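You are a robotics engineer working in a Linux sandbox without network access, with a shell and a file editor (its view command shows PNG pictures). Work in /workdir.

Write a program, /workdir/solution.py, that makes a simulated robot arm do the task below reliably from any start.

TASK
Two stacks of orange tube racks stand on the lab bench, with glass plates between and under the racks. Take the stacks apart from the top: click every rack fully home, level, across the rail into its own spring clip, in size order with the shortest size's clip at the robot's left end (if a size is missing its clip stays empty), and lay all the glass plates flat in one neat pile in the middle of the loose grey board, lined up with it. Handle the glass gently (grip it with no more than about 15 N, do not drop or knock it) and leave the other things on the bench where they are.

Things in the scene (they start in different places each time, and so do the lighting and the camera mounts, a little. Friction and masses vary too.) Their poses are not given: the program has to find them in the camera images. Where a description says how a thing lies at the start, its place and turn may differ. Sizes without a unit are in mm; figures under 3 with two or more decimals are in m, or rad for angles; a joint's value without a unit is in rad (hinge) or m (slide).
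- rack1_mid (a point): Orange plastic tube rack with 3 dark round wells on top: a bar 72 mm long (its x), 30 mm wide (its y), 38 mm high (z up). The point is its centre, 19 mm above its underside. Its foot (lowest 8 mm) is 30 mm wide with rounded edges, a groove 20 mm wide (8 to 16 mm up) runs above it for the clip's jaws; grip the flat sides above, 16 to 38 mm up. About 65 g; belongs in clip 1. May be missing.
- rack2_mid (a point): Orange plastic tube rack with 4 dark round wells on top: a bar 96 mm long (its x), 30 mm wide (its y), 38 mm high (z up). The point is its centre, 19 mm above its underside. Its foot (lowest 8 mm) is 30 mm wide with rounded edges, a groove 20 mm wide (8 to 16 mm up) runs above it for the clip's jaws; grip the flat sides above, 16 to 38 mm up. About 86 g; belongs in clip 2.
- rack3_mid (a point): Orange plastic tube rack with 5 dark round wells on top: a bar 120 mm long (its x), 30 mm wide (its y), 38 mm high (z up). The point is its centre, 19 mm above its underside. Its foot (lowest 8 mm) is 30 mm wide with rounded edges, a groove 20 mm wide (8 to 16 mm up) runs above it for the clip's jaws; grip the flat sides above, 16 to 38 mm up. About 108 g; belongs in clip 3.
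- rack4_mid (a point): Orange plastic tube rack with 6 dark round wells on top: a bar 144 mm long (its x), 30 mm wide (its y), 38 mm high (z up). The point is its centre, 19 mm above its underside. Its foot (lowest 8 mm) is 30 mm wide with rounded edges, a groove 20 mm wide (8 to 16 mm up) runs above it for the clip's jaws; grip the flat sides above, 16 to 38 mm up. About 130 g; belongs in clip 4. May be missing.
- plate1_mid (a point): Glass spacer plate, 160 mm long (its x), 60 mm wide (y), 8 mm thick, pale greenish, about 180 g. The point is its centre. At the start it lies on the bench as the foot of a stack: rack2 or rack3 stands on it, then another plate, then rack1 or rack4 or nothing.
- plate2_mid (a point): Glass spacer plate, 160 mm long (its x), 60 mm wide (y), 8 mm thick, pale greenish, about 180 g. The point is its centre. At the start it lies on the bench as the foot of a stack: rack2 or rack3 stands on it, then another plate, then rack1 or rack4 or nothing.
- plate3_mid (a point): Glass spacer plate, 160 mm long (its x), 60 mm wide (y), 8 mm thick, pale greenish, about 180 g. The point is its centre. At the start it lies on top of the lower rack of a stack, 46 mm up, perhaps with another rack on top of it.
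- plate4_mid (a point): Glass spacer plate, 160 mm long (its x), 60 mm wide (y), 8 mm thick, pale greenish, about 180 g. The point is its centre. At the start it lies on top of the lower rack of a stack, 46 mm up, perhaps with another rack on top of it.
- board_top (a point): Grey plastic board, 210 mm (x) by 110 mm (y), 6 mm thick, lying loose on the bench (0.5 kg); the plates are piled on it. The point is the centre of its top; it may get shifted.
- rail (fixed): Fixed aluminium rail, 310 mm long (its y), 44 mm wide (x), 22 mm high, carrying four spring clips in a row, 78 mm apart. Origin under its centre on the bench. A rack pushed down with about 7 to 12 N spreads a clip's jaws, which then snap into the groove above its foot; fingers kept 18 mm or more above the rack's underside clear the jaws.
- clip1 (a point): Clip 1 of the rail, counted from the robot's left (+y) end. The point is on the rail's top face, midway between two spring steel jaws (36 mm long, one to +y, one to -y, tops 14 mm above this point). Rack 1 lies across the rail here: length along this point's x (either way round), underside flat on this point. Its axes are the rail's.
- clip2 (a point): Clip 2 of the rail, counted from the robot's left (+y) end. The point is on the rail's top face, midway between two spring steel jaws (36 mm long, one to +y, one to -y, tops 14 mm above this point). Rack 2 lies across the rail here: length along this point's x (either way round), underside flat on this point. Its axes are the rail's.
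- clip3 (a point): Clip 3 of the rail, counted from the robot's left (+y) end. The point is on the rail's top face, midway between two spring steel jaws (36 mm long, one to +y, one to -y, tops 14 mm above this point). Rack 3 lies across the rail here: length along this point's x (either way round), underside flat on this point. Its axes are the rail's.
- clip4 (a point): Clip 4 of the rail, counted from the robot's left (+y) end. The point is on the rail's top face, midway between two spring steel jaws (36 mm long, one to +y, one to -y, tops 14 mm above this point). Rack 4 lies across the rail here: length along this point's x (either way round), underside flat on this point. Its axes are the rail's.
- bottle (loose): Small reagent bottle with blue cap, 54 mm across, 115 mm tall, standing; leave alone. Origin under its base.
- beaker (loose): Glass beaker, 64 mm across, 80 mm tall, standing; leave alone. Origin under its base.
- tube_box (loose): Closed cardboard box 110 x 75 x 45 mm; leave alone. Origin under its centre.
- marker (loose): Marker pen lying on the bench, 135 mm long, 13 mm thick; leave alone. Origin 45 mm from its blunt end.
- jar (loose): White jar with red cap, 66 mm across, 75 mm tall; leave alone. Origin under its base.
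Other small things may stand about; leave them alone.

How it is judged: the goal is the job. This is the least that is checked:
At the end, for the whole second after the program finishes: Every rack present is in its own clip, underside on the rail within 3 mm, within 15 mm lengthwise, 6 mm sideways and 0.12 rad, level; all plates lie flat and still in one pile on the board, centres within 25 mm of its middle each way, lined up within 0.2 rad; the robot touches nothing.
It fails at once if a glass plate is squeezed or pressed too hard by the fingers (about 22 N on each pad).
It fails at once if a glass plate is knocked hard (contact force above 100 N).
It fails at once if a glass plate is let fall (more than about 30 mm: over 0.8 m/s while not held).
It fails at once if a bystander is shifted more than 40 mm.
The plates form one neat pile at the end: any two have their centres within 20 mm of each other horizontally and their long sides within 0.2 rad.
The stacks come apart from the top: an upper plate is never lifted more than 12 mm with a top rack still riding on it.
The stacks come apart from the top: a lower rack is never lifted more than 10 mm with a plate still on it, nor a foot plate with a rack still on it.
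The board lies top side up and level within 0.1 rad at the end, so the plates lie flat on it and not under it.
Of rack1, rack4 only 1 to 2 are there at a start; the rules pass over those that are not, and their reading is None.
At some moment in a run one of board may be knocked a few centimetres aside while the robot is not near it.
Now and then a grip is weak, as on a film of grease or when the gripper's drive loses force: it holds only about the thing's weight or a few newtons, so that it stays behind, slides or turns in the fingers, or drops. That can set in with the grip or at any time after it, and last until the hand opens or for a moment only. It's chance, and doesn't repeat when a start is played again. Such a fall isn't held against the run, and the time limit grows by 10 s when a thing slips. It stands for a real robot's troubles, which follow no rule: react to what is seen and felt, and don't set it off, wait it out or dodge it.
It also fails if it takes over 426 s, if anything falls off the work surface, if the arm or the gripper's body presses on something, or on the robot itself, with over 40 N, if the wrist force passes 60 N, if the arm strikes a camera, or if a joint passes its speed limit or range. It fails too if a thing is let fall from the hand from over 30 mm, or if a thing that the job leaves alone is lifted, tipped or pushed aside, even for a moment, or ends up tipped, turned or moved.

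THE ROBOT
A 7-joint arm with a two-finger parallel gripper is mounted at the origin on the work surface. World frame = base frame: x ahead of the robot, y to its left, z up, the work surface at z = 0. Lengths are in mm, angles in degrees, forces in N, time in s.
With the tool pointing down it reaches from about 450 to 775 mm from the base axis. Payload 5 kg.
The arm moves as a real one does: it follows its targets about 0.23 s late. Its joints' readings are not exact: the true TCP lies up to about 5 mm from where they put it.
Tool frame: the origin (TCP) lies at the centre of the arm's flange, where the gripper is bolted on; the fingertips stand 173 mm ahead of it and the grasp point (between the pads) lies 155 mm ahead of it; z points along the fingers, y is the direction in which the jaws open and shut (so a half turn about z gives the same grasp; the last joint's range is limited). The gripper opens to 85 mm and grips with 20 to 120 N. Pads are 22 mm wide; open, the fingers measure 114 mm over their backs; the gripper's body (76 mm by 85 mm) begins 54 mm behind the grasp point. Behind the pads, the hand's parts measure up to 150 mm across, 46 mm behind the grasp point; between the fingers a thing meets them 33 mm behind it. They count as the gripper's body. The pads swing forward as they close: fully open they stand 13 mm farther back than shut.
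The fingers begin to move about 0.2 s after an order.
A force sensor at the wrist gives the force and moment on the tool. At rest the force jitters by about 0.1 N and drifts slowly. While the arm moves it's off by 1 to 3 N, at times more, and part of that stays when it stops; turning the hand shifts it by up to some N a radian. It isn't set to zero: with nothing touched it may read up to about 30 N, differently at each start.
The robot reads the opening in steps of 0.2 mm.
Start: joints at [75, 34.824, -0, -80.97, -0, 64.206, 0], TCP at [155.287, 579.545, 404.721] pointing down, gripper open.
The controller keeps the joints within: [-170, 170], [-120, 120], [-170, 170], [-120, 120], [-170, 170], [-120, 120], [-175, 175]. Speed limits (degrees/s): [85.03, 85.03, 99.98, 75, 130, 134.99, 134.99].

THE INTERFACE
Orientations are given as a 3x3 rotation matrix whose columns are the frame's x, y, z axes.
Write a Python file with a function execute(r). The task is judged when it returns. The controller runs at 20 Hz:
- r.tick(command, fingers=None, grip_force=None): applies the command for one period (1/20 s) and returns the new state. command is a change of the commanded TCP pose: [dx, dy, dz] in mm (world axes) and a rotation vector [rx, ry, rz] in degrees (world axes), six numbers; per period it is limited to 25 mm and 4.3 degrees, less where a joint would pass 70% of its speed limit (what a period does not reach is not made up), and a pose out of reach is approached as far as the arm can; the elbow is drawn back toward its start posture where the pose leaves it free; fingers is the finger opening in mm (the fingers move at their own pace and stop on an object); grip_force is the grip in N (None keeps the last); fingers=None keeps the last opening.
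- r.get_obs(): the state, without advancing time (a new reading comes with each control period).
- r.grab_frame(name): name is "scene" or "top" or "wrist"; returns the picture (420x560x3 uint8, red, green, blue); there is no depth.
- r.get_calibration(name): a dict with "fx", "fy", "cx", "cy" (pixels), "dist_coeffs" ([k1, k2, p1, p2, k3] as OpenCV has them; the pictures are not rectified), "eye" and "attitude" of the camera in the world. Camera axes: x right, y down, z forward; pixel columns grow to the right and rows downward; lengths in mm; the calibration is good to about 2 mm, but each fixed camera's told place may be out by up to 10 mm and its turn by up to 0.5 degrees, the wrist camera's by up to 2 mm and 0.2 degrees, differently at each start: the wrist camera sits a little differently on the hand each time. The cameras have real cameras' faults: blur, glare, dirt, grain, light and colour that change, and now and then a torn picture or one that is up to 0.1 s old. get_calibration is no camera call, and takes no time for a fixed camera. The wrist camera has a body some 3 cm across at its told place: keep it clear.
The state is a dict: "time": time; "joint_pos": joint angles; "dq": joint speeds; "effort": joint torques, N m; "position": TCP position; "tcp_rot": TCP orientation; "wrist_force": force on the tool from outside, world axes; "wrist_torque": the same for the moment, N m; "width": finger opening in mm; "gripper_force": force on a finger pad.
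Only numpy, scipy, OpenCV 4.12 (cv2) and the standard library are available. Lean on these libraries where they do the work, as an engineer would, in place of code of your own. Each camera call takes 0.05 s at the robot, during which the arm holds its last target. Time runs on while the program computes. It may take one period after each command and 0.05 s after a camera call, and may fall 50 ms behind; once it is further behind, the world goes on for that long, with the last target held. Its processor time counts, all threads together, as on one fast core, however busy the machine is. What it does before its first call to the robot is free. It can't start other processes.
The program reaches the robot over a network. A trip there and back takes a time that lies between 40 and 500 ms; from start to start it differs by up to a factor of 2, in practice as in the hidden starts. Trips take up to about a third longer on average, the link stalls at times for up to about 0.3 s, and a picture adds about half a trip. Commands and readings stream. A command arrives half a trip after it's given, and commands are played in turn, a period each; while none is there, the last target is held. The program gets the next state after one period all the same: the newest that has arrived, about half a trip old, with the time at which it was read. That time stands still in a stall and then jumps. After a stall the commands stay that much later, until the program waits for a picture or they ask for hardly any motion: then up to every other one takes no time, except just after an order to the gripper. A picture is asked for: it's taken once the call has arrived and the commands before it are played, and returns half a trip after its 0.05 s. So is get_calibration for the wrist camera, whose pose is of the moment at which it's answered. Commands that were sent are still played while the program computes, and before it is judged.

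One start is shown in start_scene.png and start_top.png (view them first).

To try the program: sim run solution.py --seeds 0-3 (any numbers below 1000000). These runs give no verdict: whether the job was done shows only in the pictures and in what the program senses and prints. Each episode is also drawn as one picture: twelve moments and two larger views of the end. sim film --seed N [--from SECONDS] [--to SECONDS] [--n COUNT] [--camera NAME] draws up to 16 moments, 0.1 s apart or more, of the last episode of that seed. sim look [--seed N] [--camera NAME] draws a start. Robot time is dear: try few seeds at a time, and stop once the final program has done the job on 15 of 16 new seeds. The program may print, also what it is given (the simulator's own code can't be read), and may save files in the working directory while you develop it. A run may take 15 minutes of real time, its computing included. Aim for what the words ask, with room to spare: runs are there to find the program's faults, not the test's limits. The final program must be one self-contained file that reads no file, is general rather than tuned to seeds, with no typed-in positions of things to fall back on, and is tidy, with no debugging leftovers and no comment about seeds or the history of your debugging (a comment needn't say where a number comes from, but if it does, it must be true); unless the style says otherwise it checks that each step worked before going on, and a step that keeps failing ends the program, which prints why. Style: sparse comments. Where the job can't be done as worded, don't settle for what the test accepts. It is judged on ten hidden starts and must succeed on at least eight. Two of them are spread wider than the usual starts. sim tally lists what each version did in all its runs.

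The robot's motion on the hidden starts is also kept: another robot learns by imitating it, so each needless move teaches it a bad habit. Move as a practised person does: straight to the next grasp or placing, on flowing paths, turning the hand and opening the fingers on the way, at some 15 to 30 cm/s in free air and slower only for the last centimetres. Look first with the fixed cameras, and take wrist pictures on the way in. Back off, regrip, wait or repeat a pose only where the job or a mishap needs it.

View /workdir/start_scene.png

View /workdir/start_top.png

```bash
cd /workdir; ls -la; sim --help; sim run --help; sim look --help; sim film --help; nproc; python -V
```

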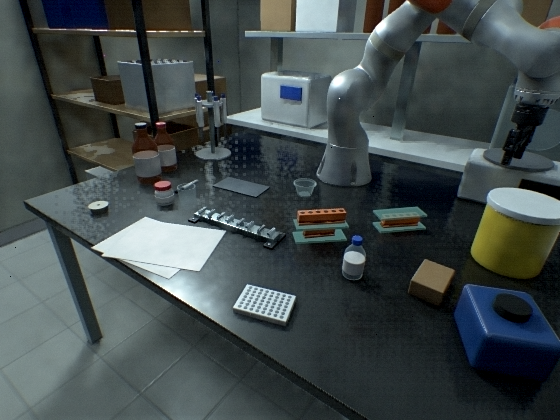

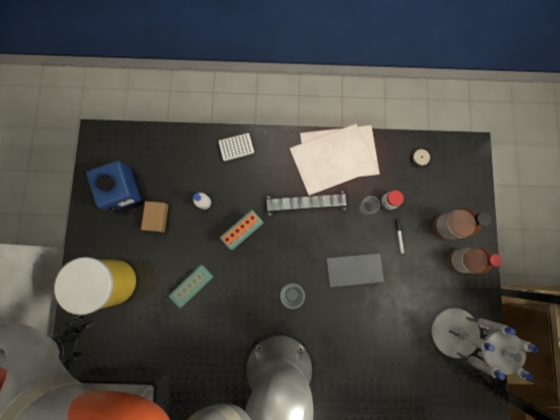

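```text
total 604
drwxr-xr-x  3 agent agent   4096 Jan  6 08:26 .
drwxr-xr-x 23 root  root    4096 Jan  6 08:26 ..
drwxr-xr-x  2 agent agent   4096 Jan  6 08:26 pics
-rw-r--r--  1 agent agent 368296 Jan  1  1970 start_scene.png
-rw-r--r--  1 agent agent 234721 Jan  1  1970 start_top.png
usage: sim [-h] {run,look,film,tally} ...

positional arguments:
  {run,look,film,tally}

options:
  -h, --help            show this help message and exit
usage: sim run [-h] [--seeds SEEDS] [--film] program

positional arguments:
  program

options:
  -h, --help     show this help message and exit
  --seeds SEEDS
  --film
usage: sim look [-h] [--seed SEED] [--camera CAMERA]

options:
  -h, --help       show this help message and exit
  --seed SEED
  --camera CAMERA
usage: sim film [-h] [--seed SEED] [--from START] [--to STOP] [--n N]
                [--camera CAMERA]

options:
  -h, --help       show this help message and exit
  --seed SEED
  --from START
  --to STOP
  --n N
  --camera CAMERA
4
Python 3.13.15
```

```bash
cd /workdir; ls pics; time sim look --seed 1; sim look --seed 1 --camera top; sim look --seed 1 --camera wrist; ls pics; sim tally; python -c "import matplotlib, PIL; print('ok')"
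```

```text
picture: /workdir/pics/look_1.png
picture: /workdir/pics/look_2.png
picture: /workdir/pics/look_3.png
look_1.png
look_2.png
look_3.png
no runs yet

real	0m2.136s
user	0m0.023s
sys	0m0.004s
Traceback (most recent call last):
  File "<string>", line 1, in <module>
    import matplotlib, PIL; print('ok')
    ^^^^^^^^^^^^^^^^^^^^^^
ModuleNotFoundError: No module named 'matplotlib'
```

```bash
cd /workdir; for s in 2 3 4 5 6 7 8 9; do sim look --seed $s --camera top; done; for s in 2 3 4 5 6 7 8 9; do sim look --seed $s --camera scene; done; python -c "
import cv2,numpy as np
im=[cv2.imread(f'pics/look_{i}.png') for i in range(1,20)]
print([i.shape for i in im])
t=[im[1]]+im[3:11]
cv2.imwrite('tops.png',np.vstack([np.hstack(t[i:i+3]) for i in (0,3,6)]))
t=[im[0]]+im[11:19]
cv2.imwrite('scenes.png',np.vstack([np.hstack(t[i:i+3]) for i in (0,3,6)]))
"
```

View /workdir/tops.png

View /workdir/scenes.png

View /workdir/pics/look_3.png

```text
picture: /workdir/pics/look_4.png
picture: /workdir/pics/look_5.png
picture: /workdir/pics/look_6.png
picture: /workdir/pics/look_7.png
picture: /workdir/pics/look_8.png
picture: /workdir/pics/look_9.png
picture: /workdir/pics/look_10.png
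picture: /workdir/pics/look_11.png
picture: /workdir/pics/look_12.png
picture: /workdir/pics/look_13.png
picture: /workdir/pics/look_14.png
picture: /workdir/pics/look_15.png
picture: /workdir/pics/look_16.png
picture: /workdir/pics/look_17.png
picture: /workdir/pics/look_18.png
picture: /workdir/pics/look_19.png
[(420, 560, 3), (420, 560, 3), (420, 560, 3), (420, 560, 3), (420, 560, 3), (420, 560, 3), (420, 560, 3), (420, 560, 3), (420, 560, 3), (420, 560, 3), (420, 560, 3), (420, 560, 3), (420, 560, 3), (420, 560, 3), (420, 560, 3), (420, 560, 3), (420, 560, 3), (420, 560, 3), (420, 560, 3)]
```

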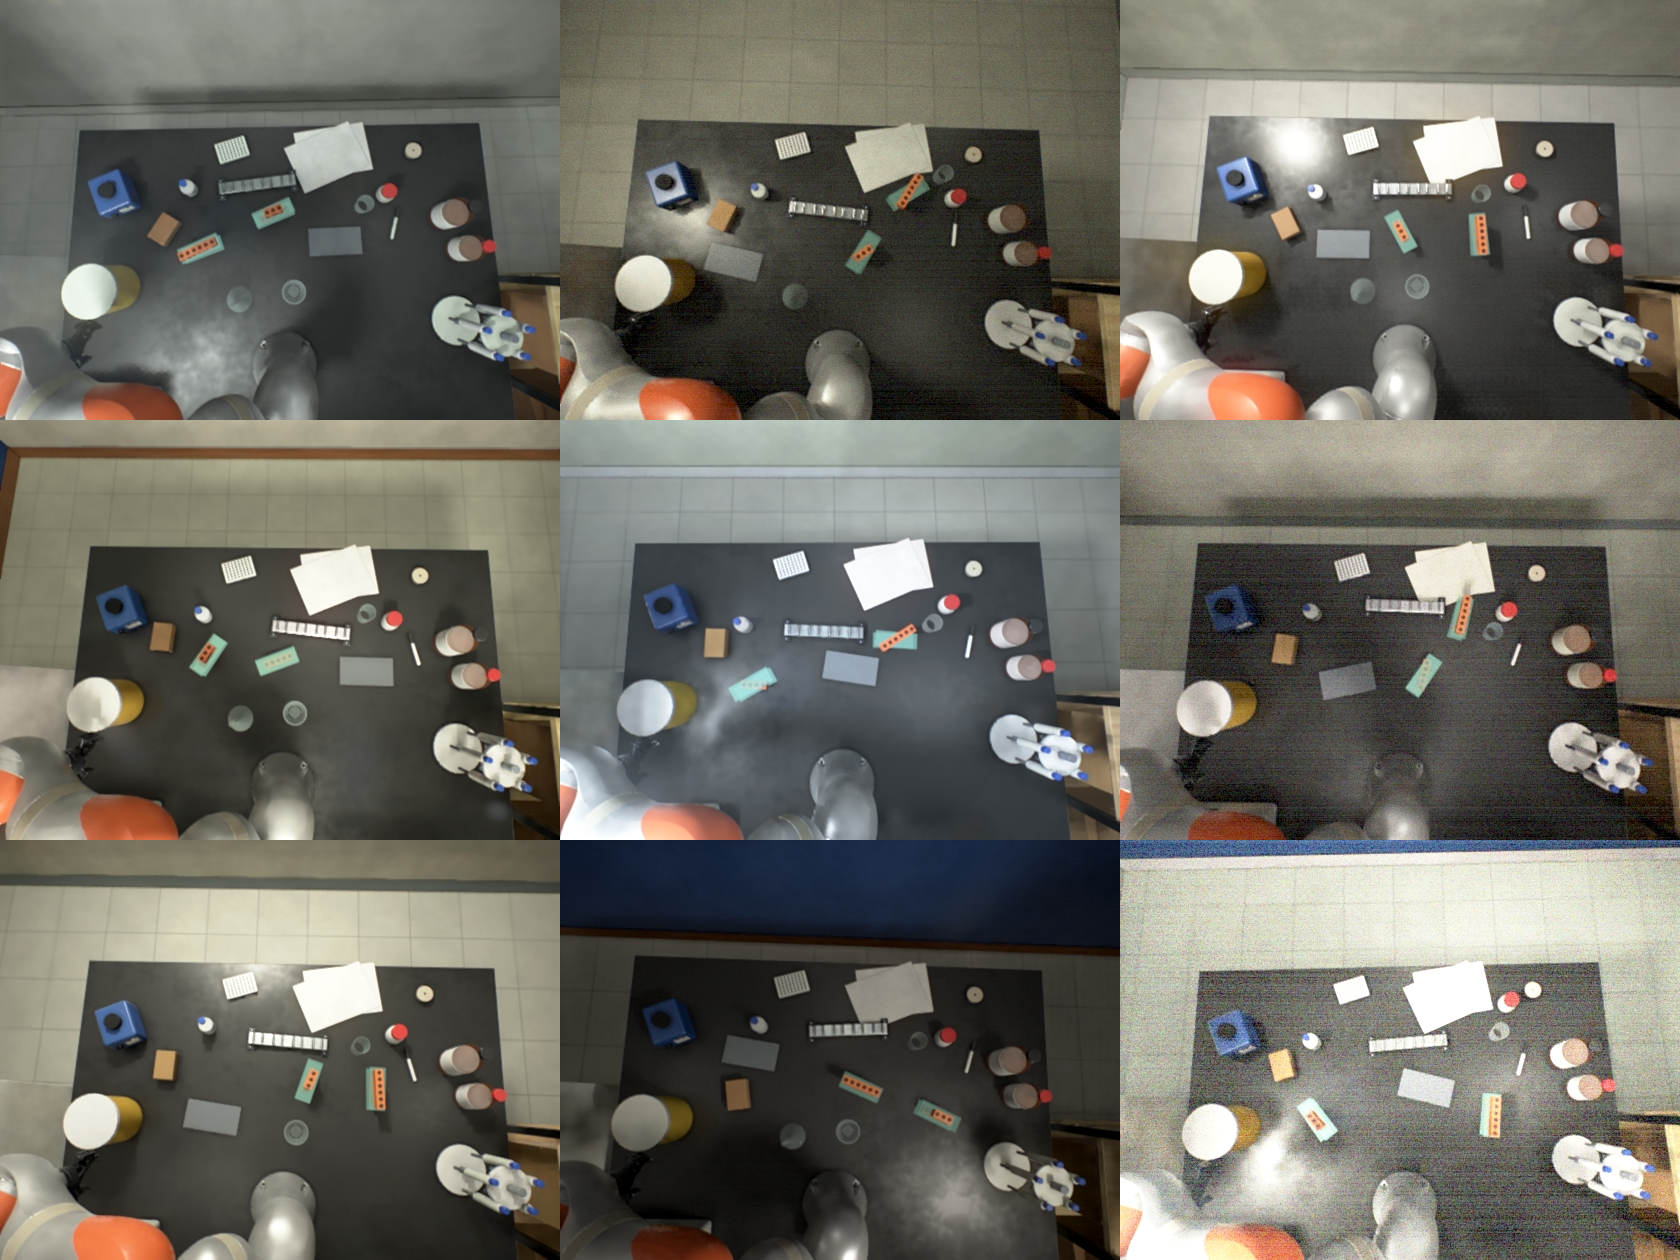

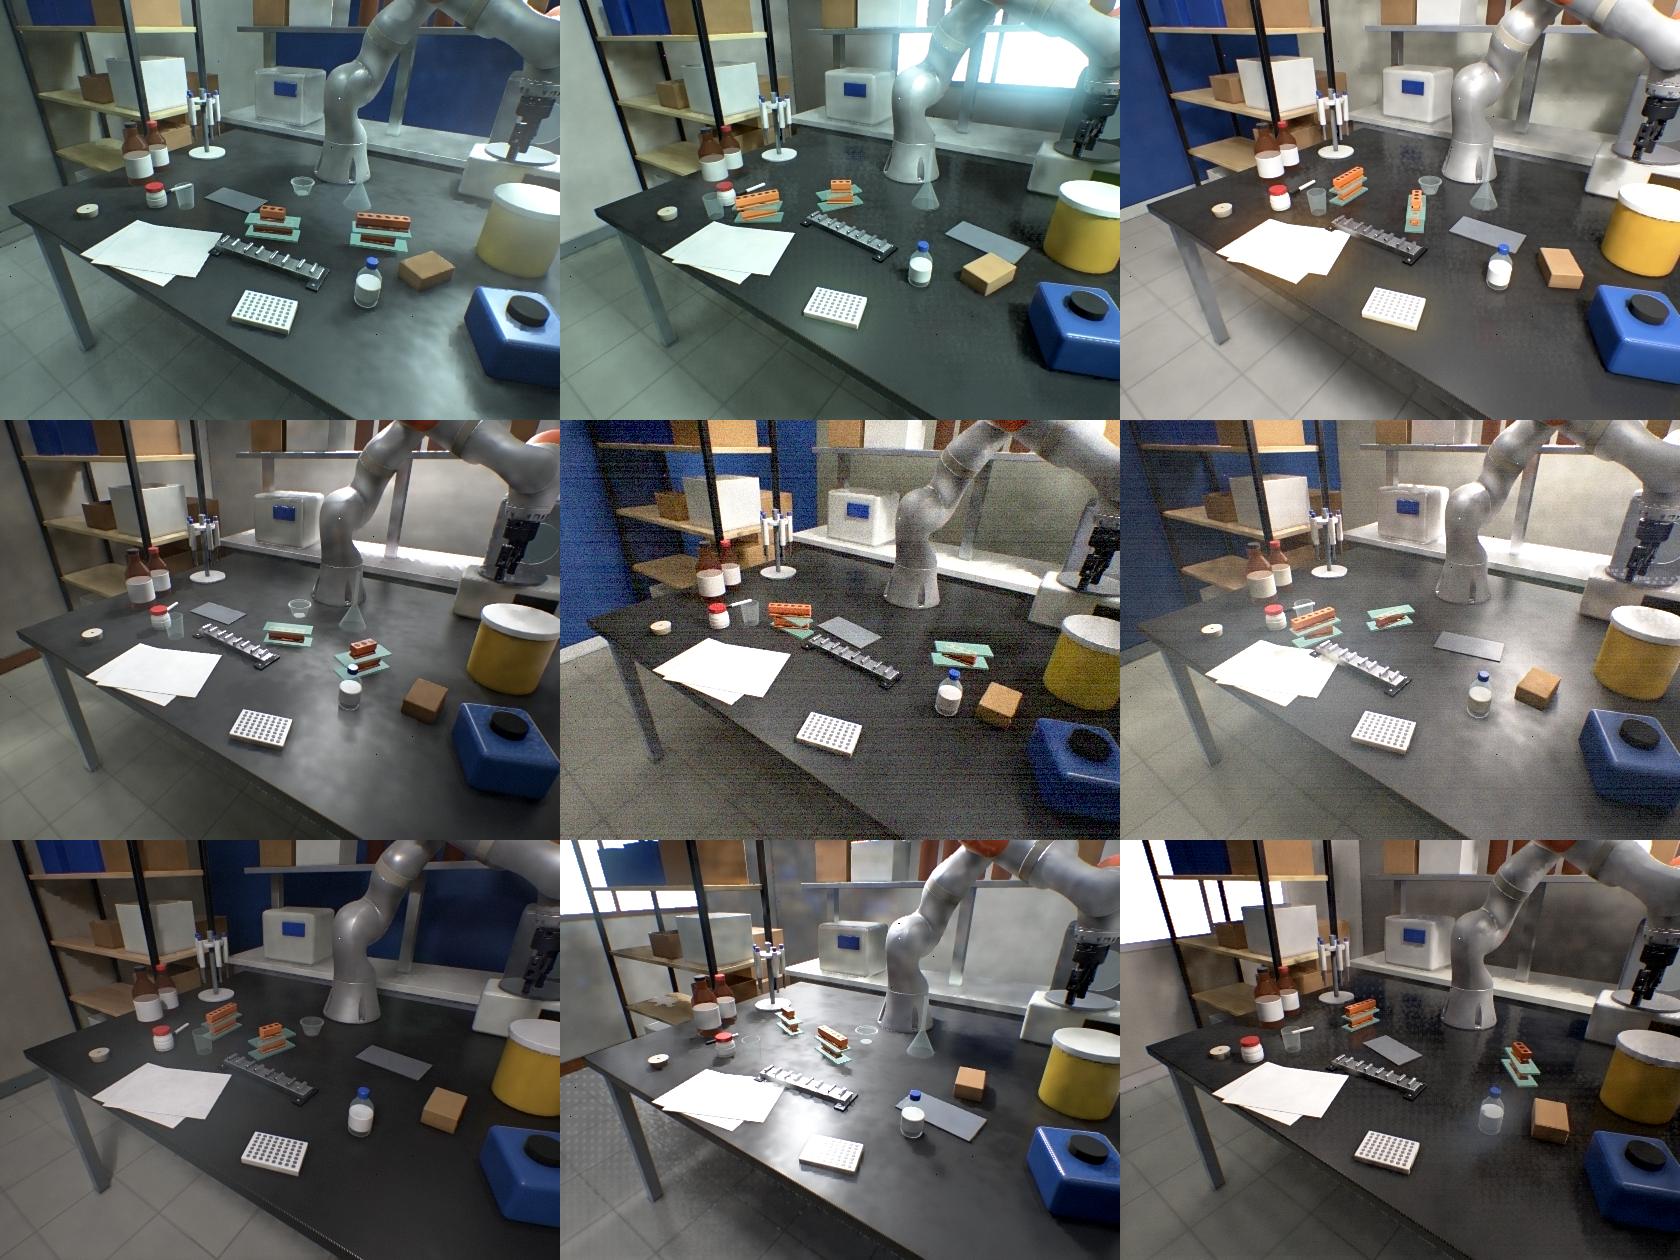

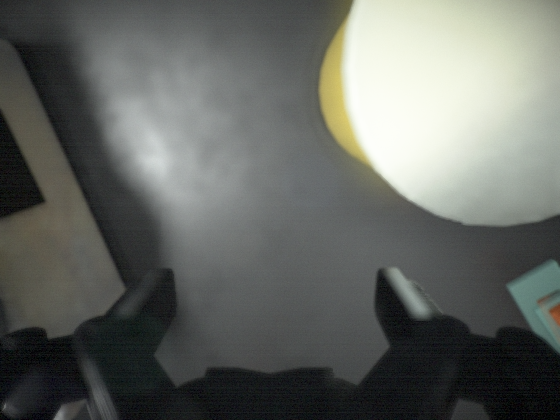

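```bash
mkdir -p /workdir/dev /workdir/data; cd /workdir; cat > dev/p0.py <<'E'
import numpy as np, pickle, time, os
np.set_printoptions(precision=3,suppress=True)
def execute(r):
    o=r.get_obs(); print(o)
    d={'obs':o}
    for n in ('top','scene','wrist'):
        c=r.get_calibration(n); print(n,c); d['c'+n]=c
        d[n]=[]
        for k in range(3):
            d[n].append(r.grab_frame(n)); print(r.get_obs()['time'])
    for k in range(6):
        o=r.tick([0]*6); print(o['time'],o['position'],o['wrist_force'],o['width'],o['gripper_force'])
    for k in range(40):
        o=r.tick([0]*6,fingers=0,grip_force=10); print(round(o['time'],2),o['width'],round(o['gripper_force'],2))
    d['wrist_closed']=r.grab_frame('wrist')
    pickle.dump(d,open('data/p0_%d.pkl'%len(os.listdir('data')),'wb'))
E
sim run dev/p0.py --seeds 1; ls data
```

```text
seed 1: ran (9.15 s)
  peaks (forces smoothed over 0.04 s; joint_speed as a share of its limit): {'wrist_N': 0.09, 'joint_speed': 0.0}
  printed:
    {'time': 0.0, 'joint_pos': array([ 75.   ,  34.825,   0.   , -80.971,   0.   ,  64.206,  -0.   ]), 'dq': array([-0.031, -0.004,  0.038,  0.046,  0.014,  0.057,  0.012]), 'effort': array([ -0.023, -58.172,  -0.401,  23.861,  -0.613,   0.036,   0.027]), 'position': array([155.284, 579.543, 404.716]), 'tcp_rot': array([[ 0.259,  0.966, -0.   ],
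           [ 0.966, -0.259, -0.   ],
           [-0.   , -0.   , -1.   ]]), 'wrist_force': array([ 0.802, -5.266, -2.369]), 'wrist_torque': array([-0.056,  0.006, -0.055]), 'gripper_force': 0.0, 'width': 85.405}
    top {'fx': 306.5241666666667, 'fy': 306.5241666666667, 'cx': 284.5283333333333, 'cy': 218.31416666666667, 'dist_coeffs': array([0., 0., 0., 0., 0.]), 'eye': array([ 365.613,   -3.126, 1221.715]), 'attitude': array([[-0.02 , -0.989,  0.149],
           [-1.   ,  0.021,  0.003],
           [-0.006, -0.149, -0.989]])}
    0.3667
    0.8
    1.425
    scene {'fx': 333.85625, 'fy': 333.52375, 'cx': 273.67249999999996, 'cy': 208.49375, 'dist_coeffs': array([0., 0., 0., 0., 0.]), 'eye': array([1289.722,  515.425,  554.74 ]), 'attitude': array([[-0.564,  0.393, -0.726],
           [ 0.826,  0.278, -0.491],
           [ 0.009, -0.876, -0.481]])}
    1.9083
    2.4083
    2.925
    wrist {'fx': 338.4325, 'fy': 338.0125, 'cx': 282.92125000000004, 'cy': 212.86875, 'dist_coeffs': array([-0.055,  0.065,  0.   ,  0.   , -0.021]), 'eye': array([175.483, 645.608, 374.67 ]), 'attitude': array([[ 0.966, -0.249, -0.07 ],
           [-0.259, -0.929, -0.263],
           [ 0.   ,  0.272, -0.962]])}
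    3.8333
    4.3333
    4.8667
    4.9167 [155.284 579.546 404.719] [ 0.901 -5.197 -2.485] 85.405 0.0
    4.9667 [155.279 579.544 404.723] [ 0.702 -5.217 -2.492] 85.405 0.0
    5.025 [155.291 579.543 404.721] [ 0.731 -5.194 -2.366] 85.405 0.0
    5.075 [155.293 579.547 404.721] [ 0.78  -5.163 -2.379] 85.405 0.0
    5.125 [155.288 579.543 404.724] [ 0.807 -5.248 -2.302] 85.405 0.0
    5.175 [155.286 579.546 404.721] [ 0.733 -5.195 -2.383] 85.405 0.0
    5.21 85.405 0.0
    5.26 85.405 0.0
    5.33 85.405 0.0
    5.38 85.405 0.0
    5.4 85.405 0.0
    5.45 85.405 0.0
    5.5 85.405 0.0
    5.55 85.405 0.0
    5.6 85.405 0.0
    5.65 85.405 0.0
    5.7 84.01 0.0
    5.77 75.485 0.0
    5.82 68.665 0.0
    5.88 60.295 0.0
    5.92 52.855 0.0
    5.96 47.739999999999995 0.0
    6.01 40.145 0.0
    6.06 32.239999999999995 0.0
    6.11 24.18 0.0
    6.17 14.88 0.0
    6.22 7.13 0.0
    6.25 2.17 0.0
    6.3 0.0 0.0
    6.35 0.0 0.0
    6.4 0.0 0.0
    6.45 0.0 0.0
    6.51 0.0 0.0
    6.56 0.0 0.0
    6.6 0.0 0.0
    6.65 0.0 0.0
    6.72 0.0 0.0
    6.77 0.0 0.0
    6.81 0.0 0.0
    6.86 0.0 0.0
    6.92 0.0 0.0
    6.97 0.0 0.0
    7.02 0.0 0.0
    7.07 0.0 0.0
    7.1 0.0 0.0
    7.15 0.0 0.0
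seed 1 drawn, picture: /workdir/pics/film_1_1.png
1 run
p0_0.pkl
```

```bash
cd /workdir; mkdir -p looks; for s in $(seq 1 60); do for c in top scene; do p=$(sim look --seed $s --camera $c | awk '{print $2}'); mv $p looks/${c}_$s.png; done; done; python -c "
import cv2,numpy as np
for j in range(2):
  t=[cv2.imread(f'looks/top_{i}.png')[120:340,100:460] for i in range(1+30*j,31+30*j)]
  for i,x in enumerate(t): cv2.putText(x,str(i+1+30*j),(2,14),0,.5,(0,255,255))
  cv2.imwrite(f'tops{j}.png',np.vstack([np.hstack(t[i:i+5]) for i in range(0,30,5)]))
"
```

View /workdir/tops0.png

View /workdir/tops1.png

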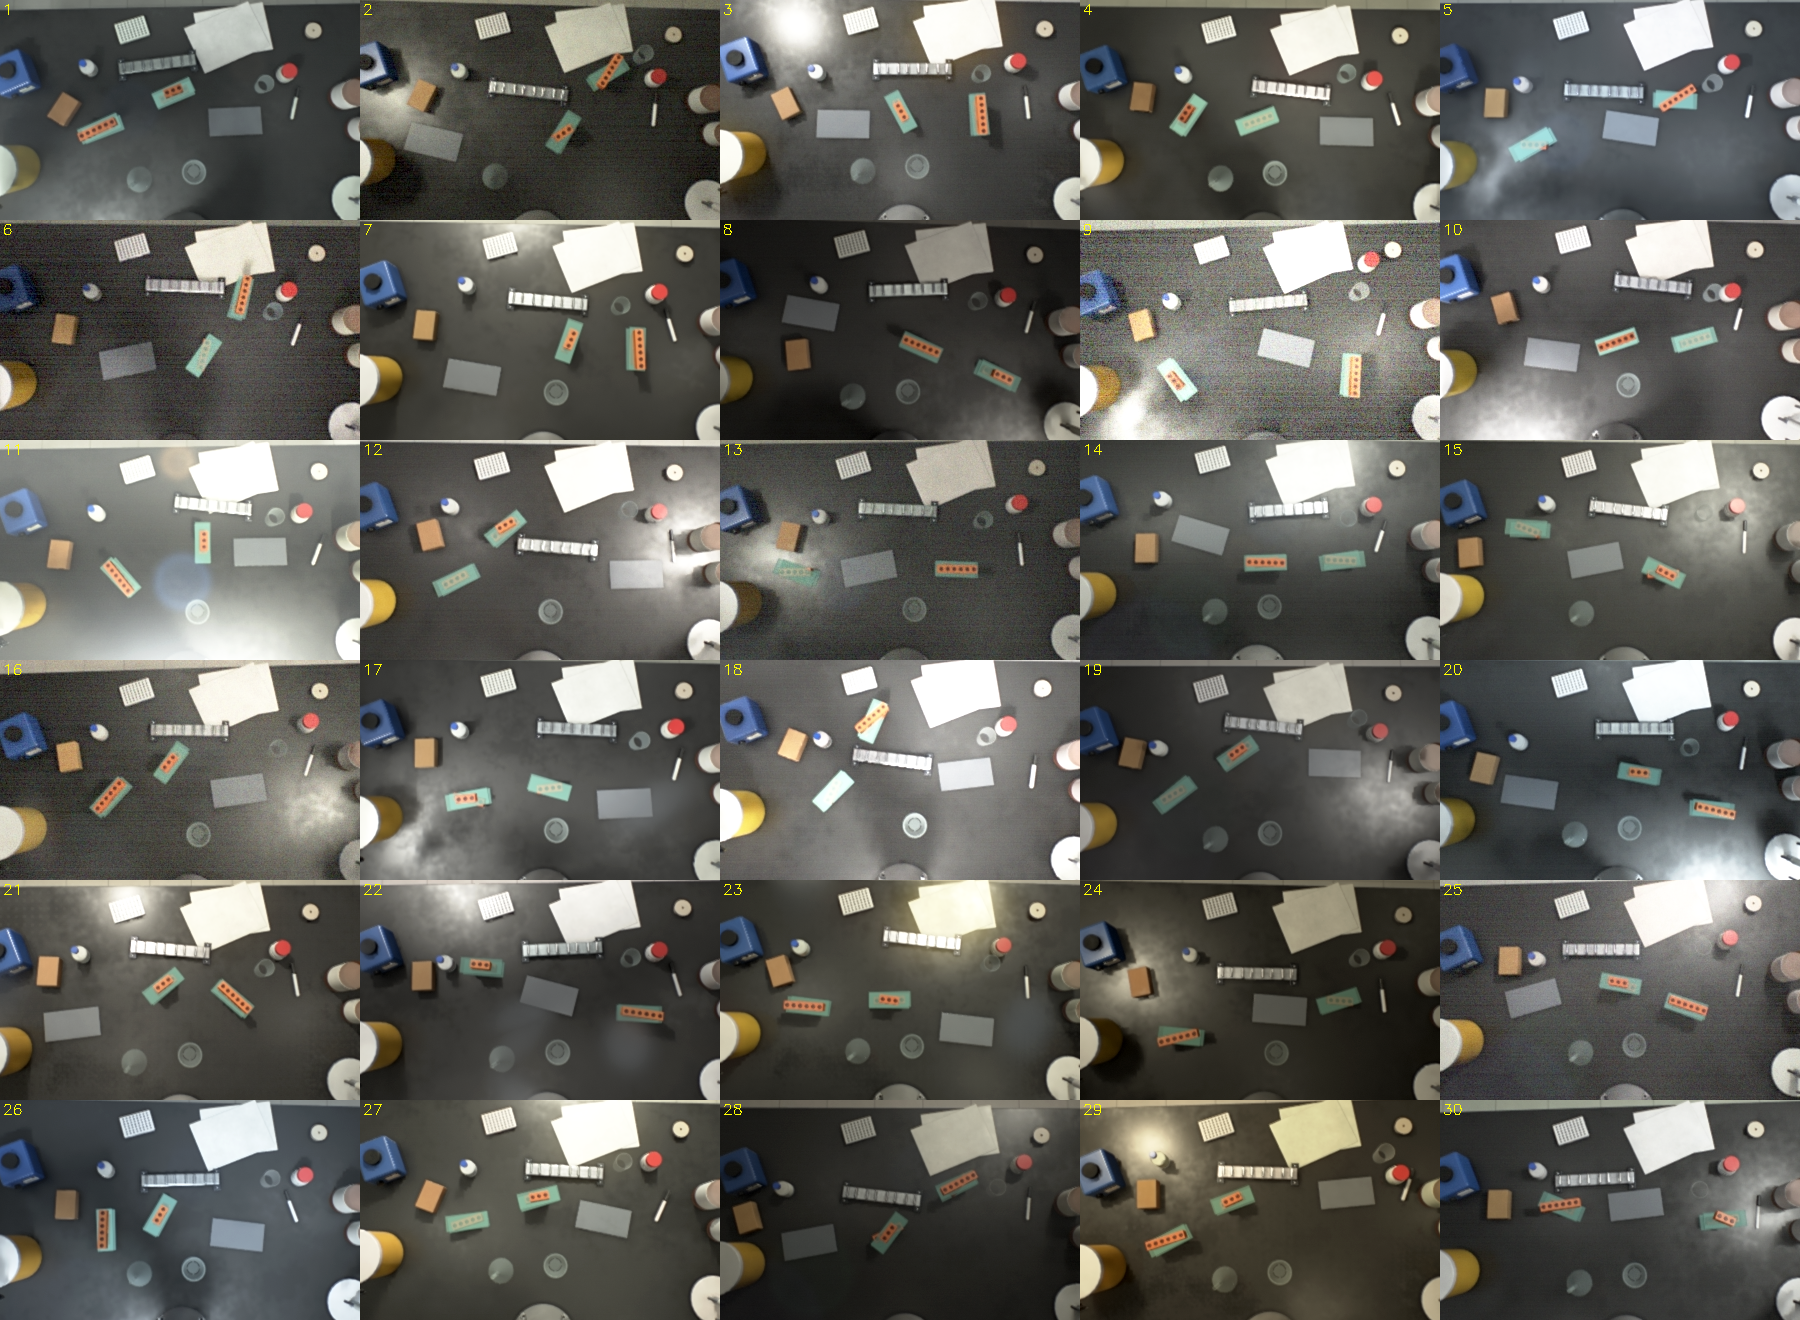

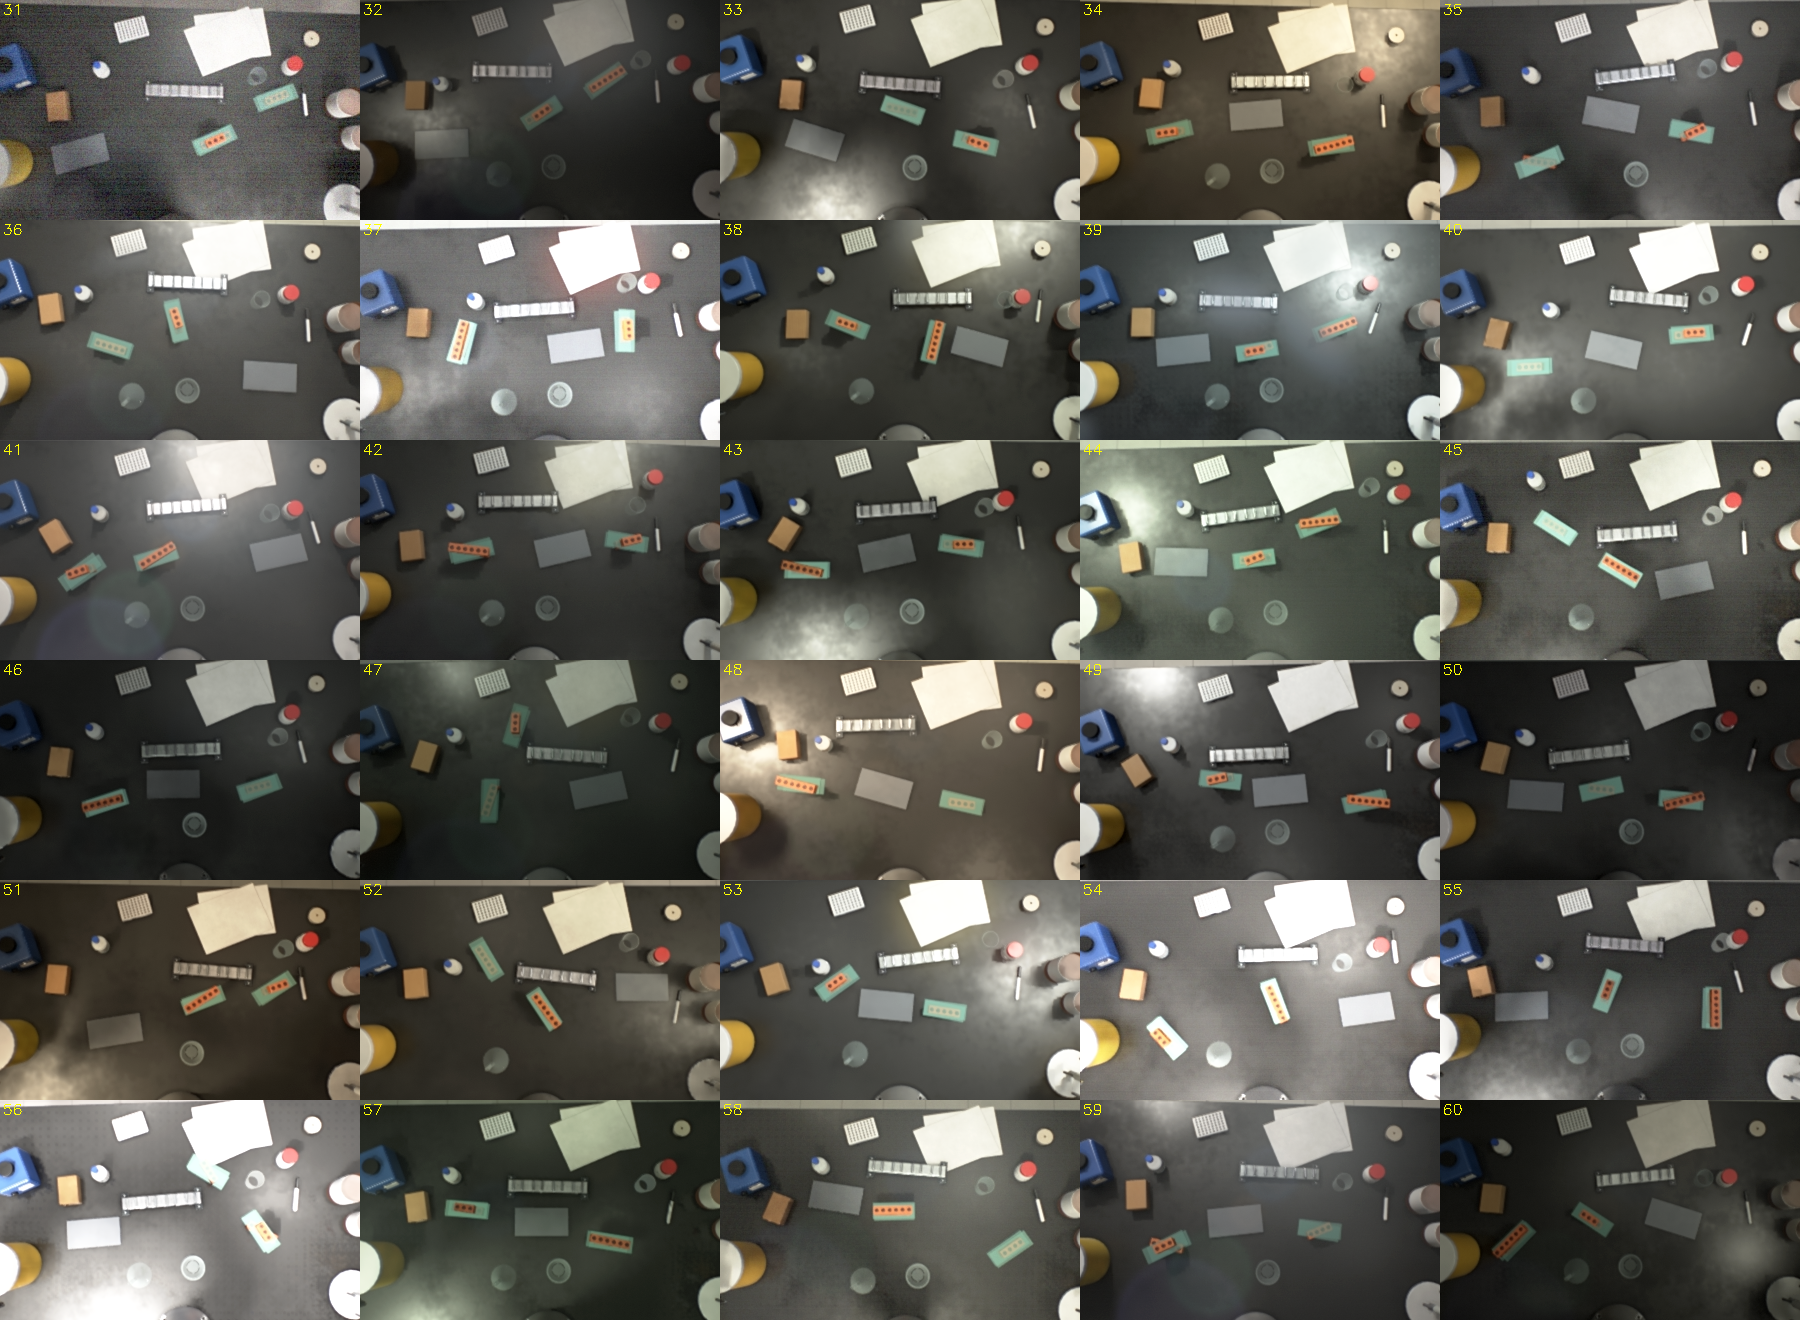

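```bash
cd /workdir; cat > dev/coarse.py <<'E'
import cv2, numpy as np, pickle, time, sys
class View:
    def __init__(s,img,cal):
        s.K=np.array([[cal['fx'],0,cal['cx']],[0,cal['fy'],cal['cy']],[0,0,1.]])
        s.eye=np.array(cal['eye'],float); R=np.array(cal['attitude'])
        s.P=s.K@np.c_[R.T,-R.T@s.eye]
        s.img=img.astype(np.float32)
    def plan(s,z,c,yaw,size,res):
        co,si=np.cos(yaw)*res,np.sin(yaw)*res
        A=np.array([[co,-si],[si,co]]); n=(np.array(size)/res).astype(int)|1
        o=c-A@(n//2)
        H=s.P@np.array([[*A[0],o[0]],[*A[1],o[1]],[0,0,z],[0,0,1]])
        return cv2.warpPerspective(s.img,H,tuple(n),flags=cv2.INTER_LINEAR|cv2.WARP_INVERSE_MAP,borderMode=cv2.BORDER_REPLICATE)
if __name__=='__main__':
    d=pickle.load(open('data/p0_0.pkl','rb'))
    out=[]
    for sd in (1,9,13,18,32,47,54,56):
        row=[]
        for cam in ('top','scene'):
            im=cv2.imread(f'looks/{cam}_{sd}.png')
            row.append(View(im,d['c'+cam]).plan(50,np.array([560,0]),-np.pi/2,(1100,560),2.5)[::-1])
        out.append(np.hstack(row))
    cv2.imwrite('o.png',np.hstack([np.vstack(out[:4]),np.vstack(out[4:])]))
E
python dev/coarse.py
```

View /workdir/o.png

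```text
[ WARN:0@0.135] global loadsave.cpp:1063 imwrite_ Unsupported depth image for selected encoder is fallbacked to CV_8U.
```

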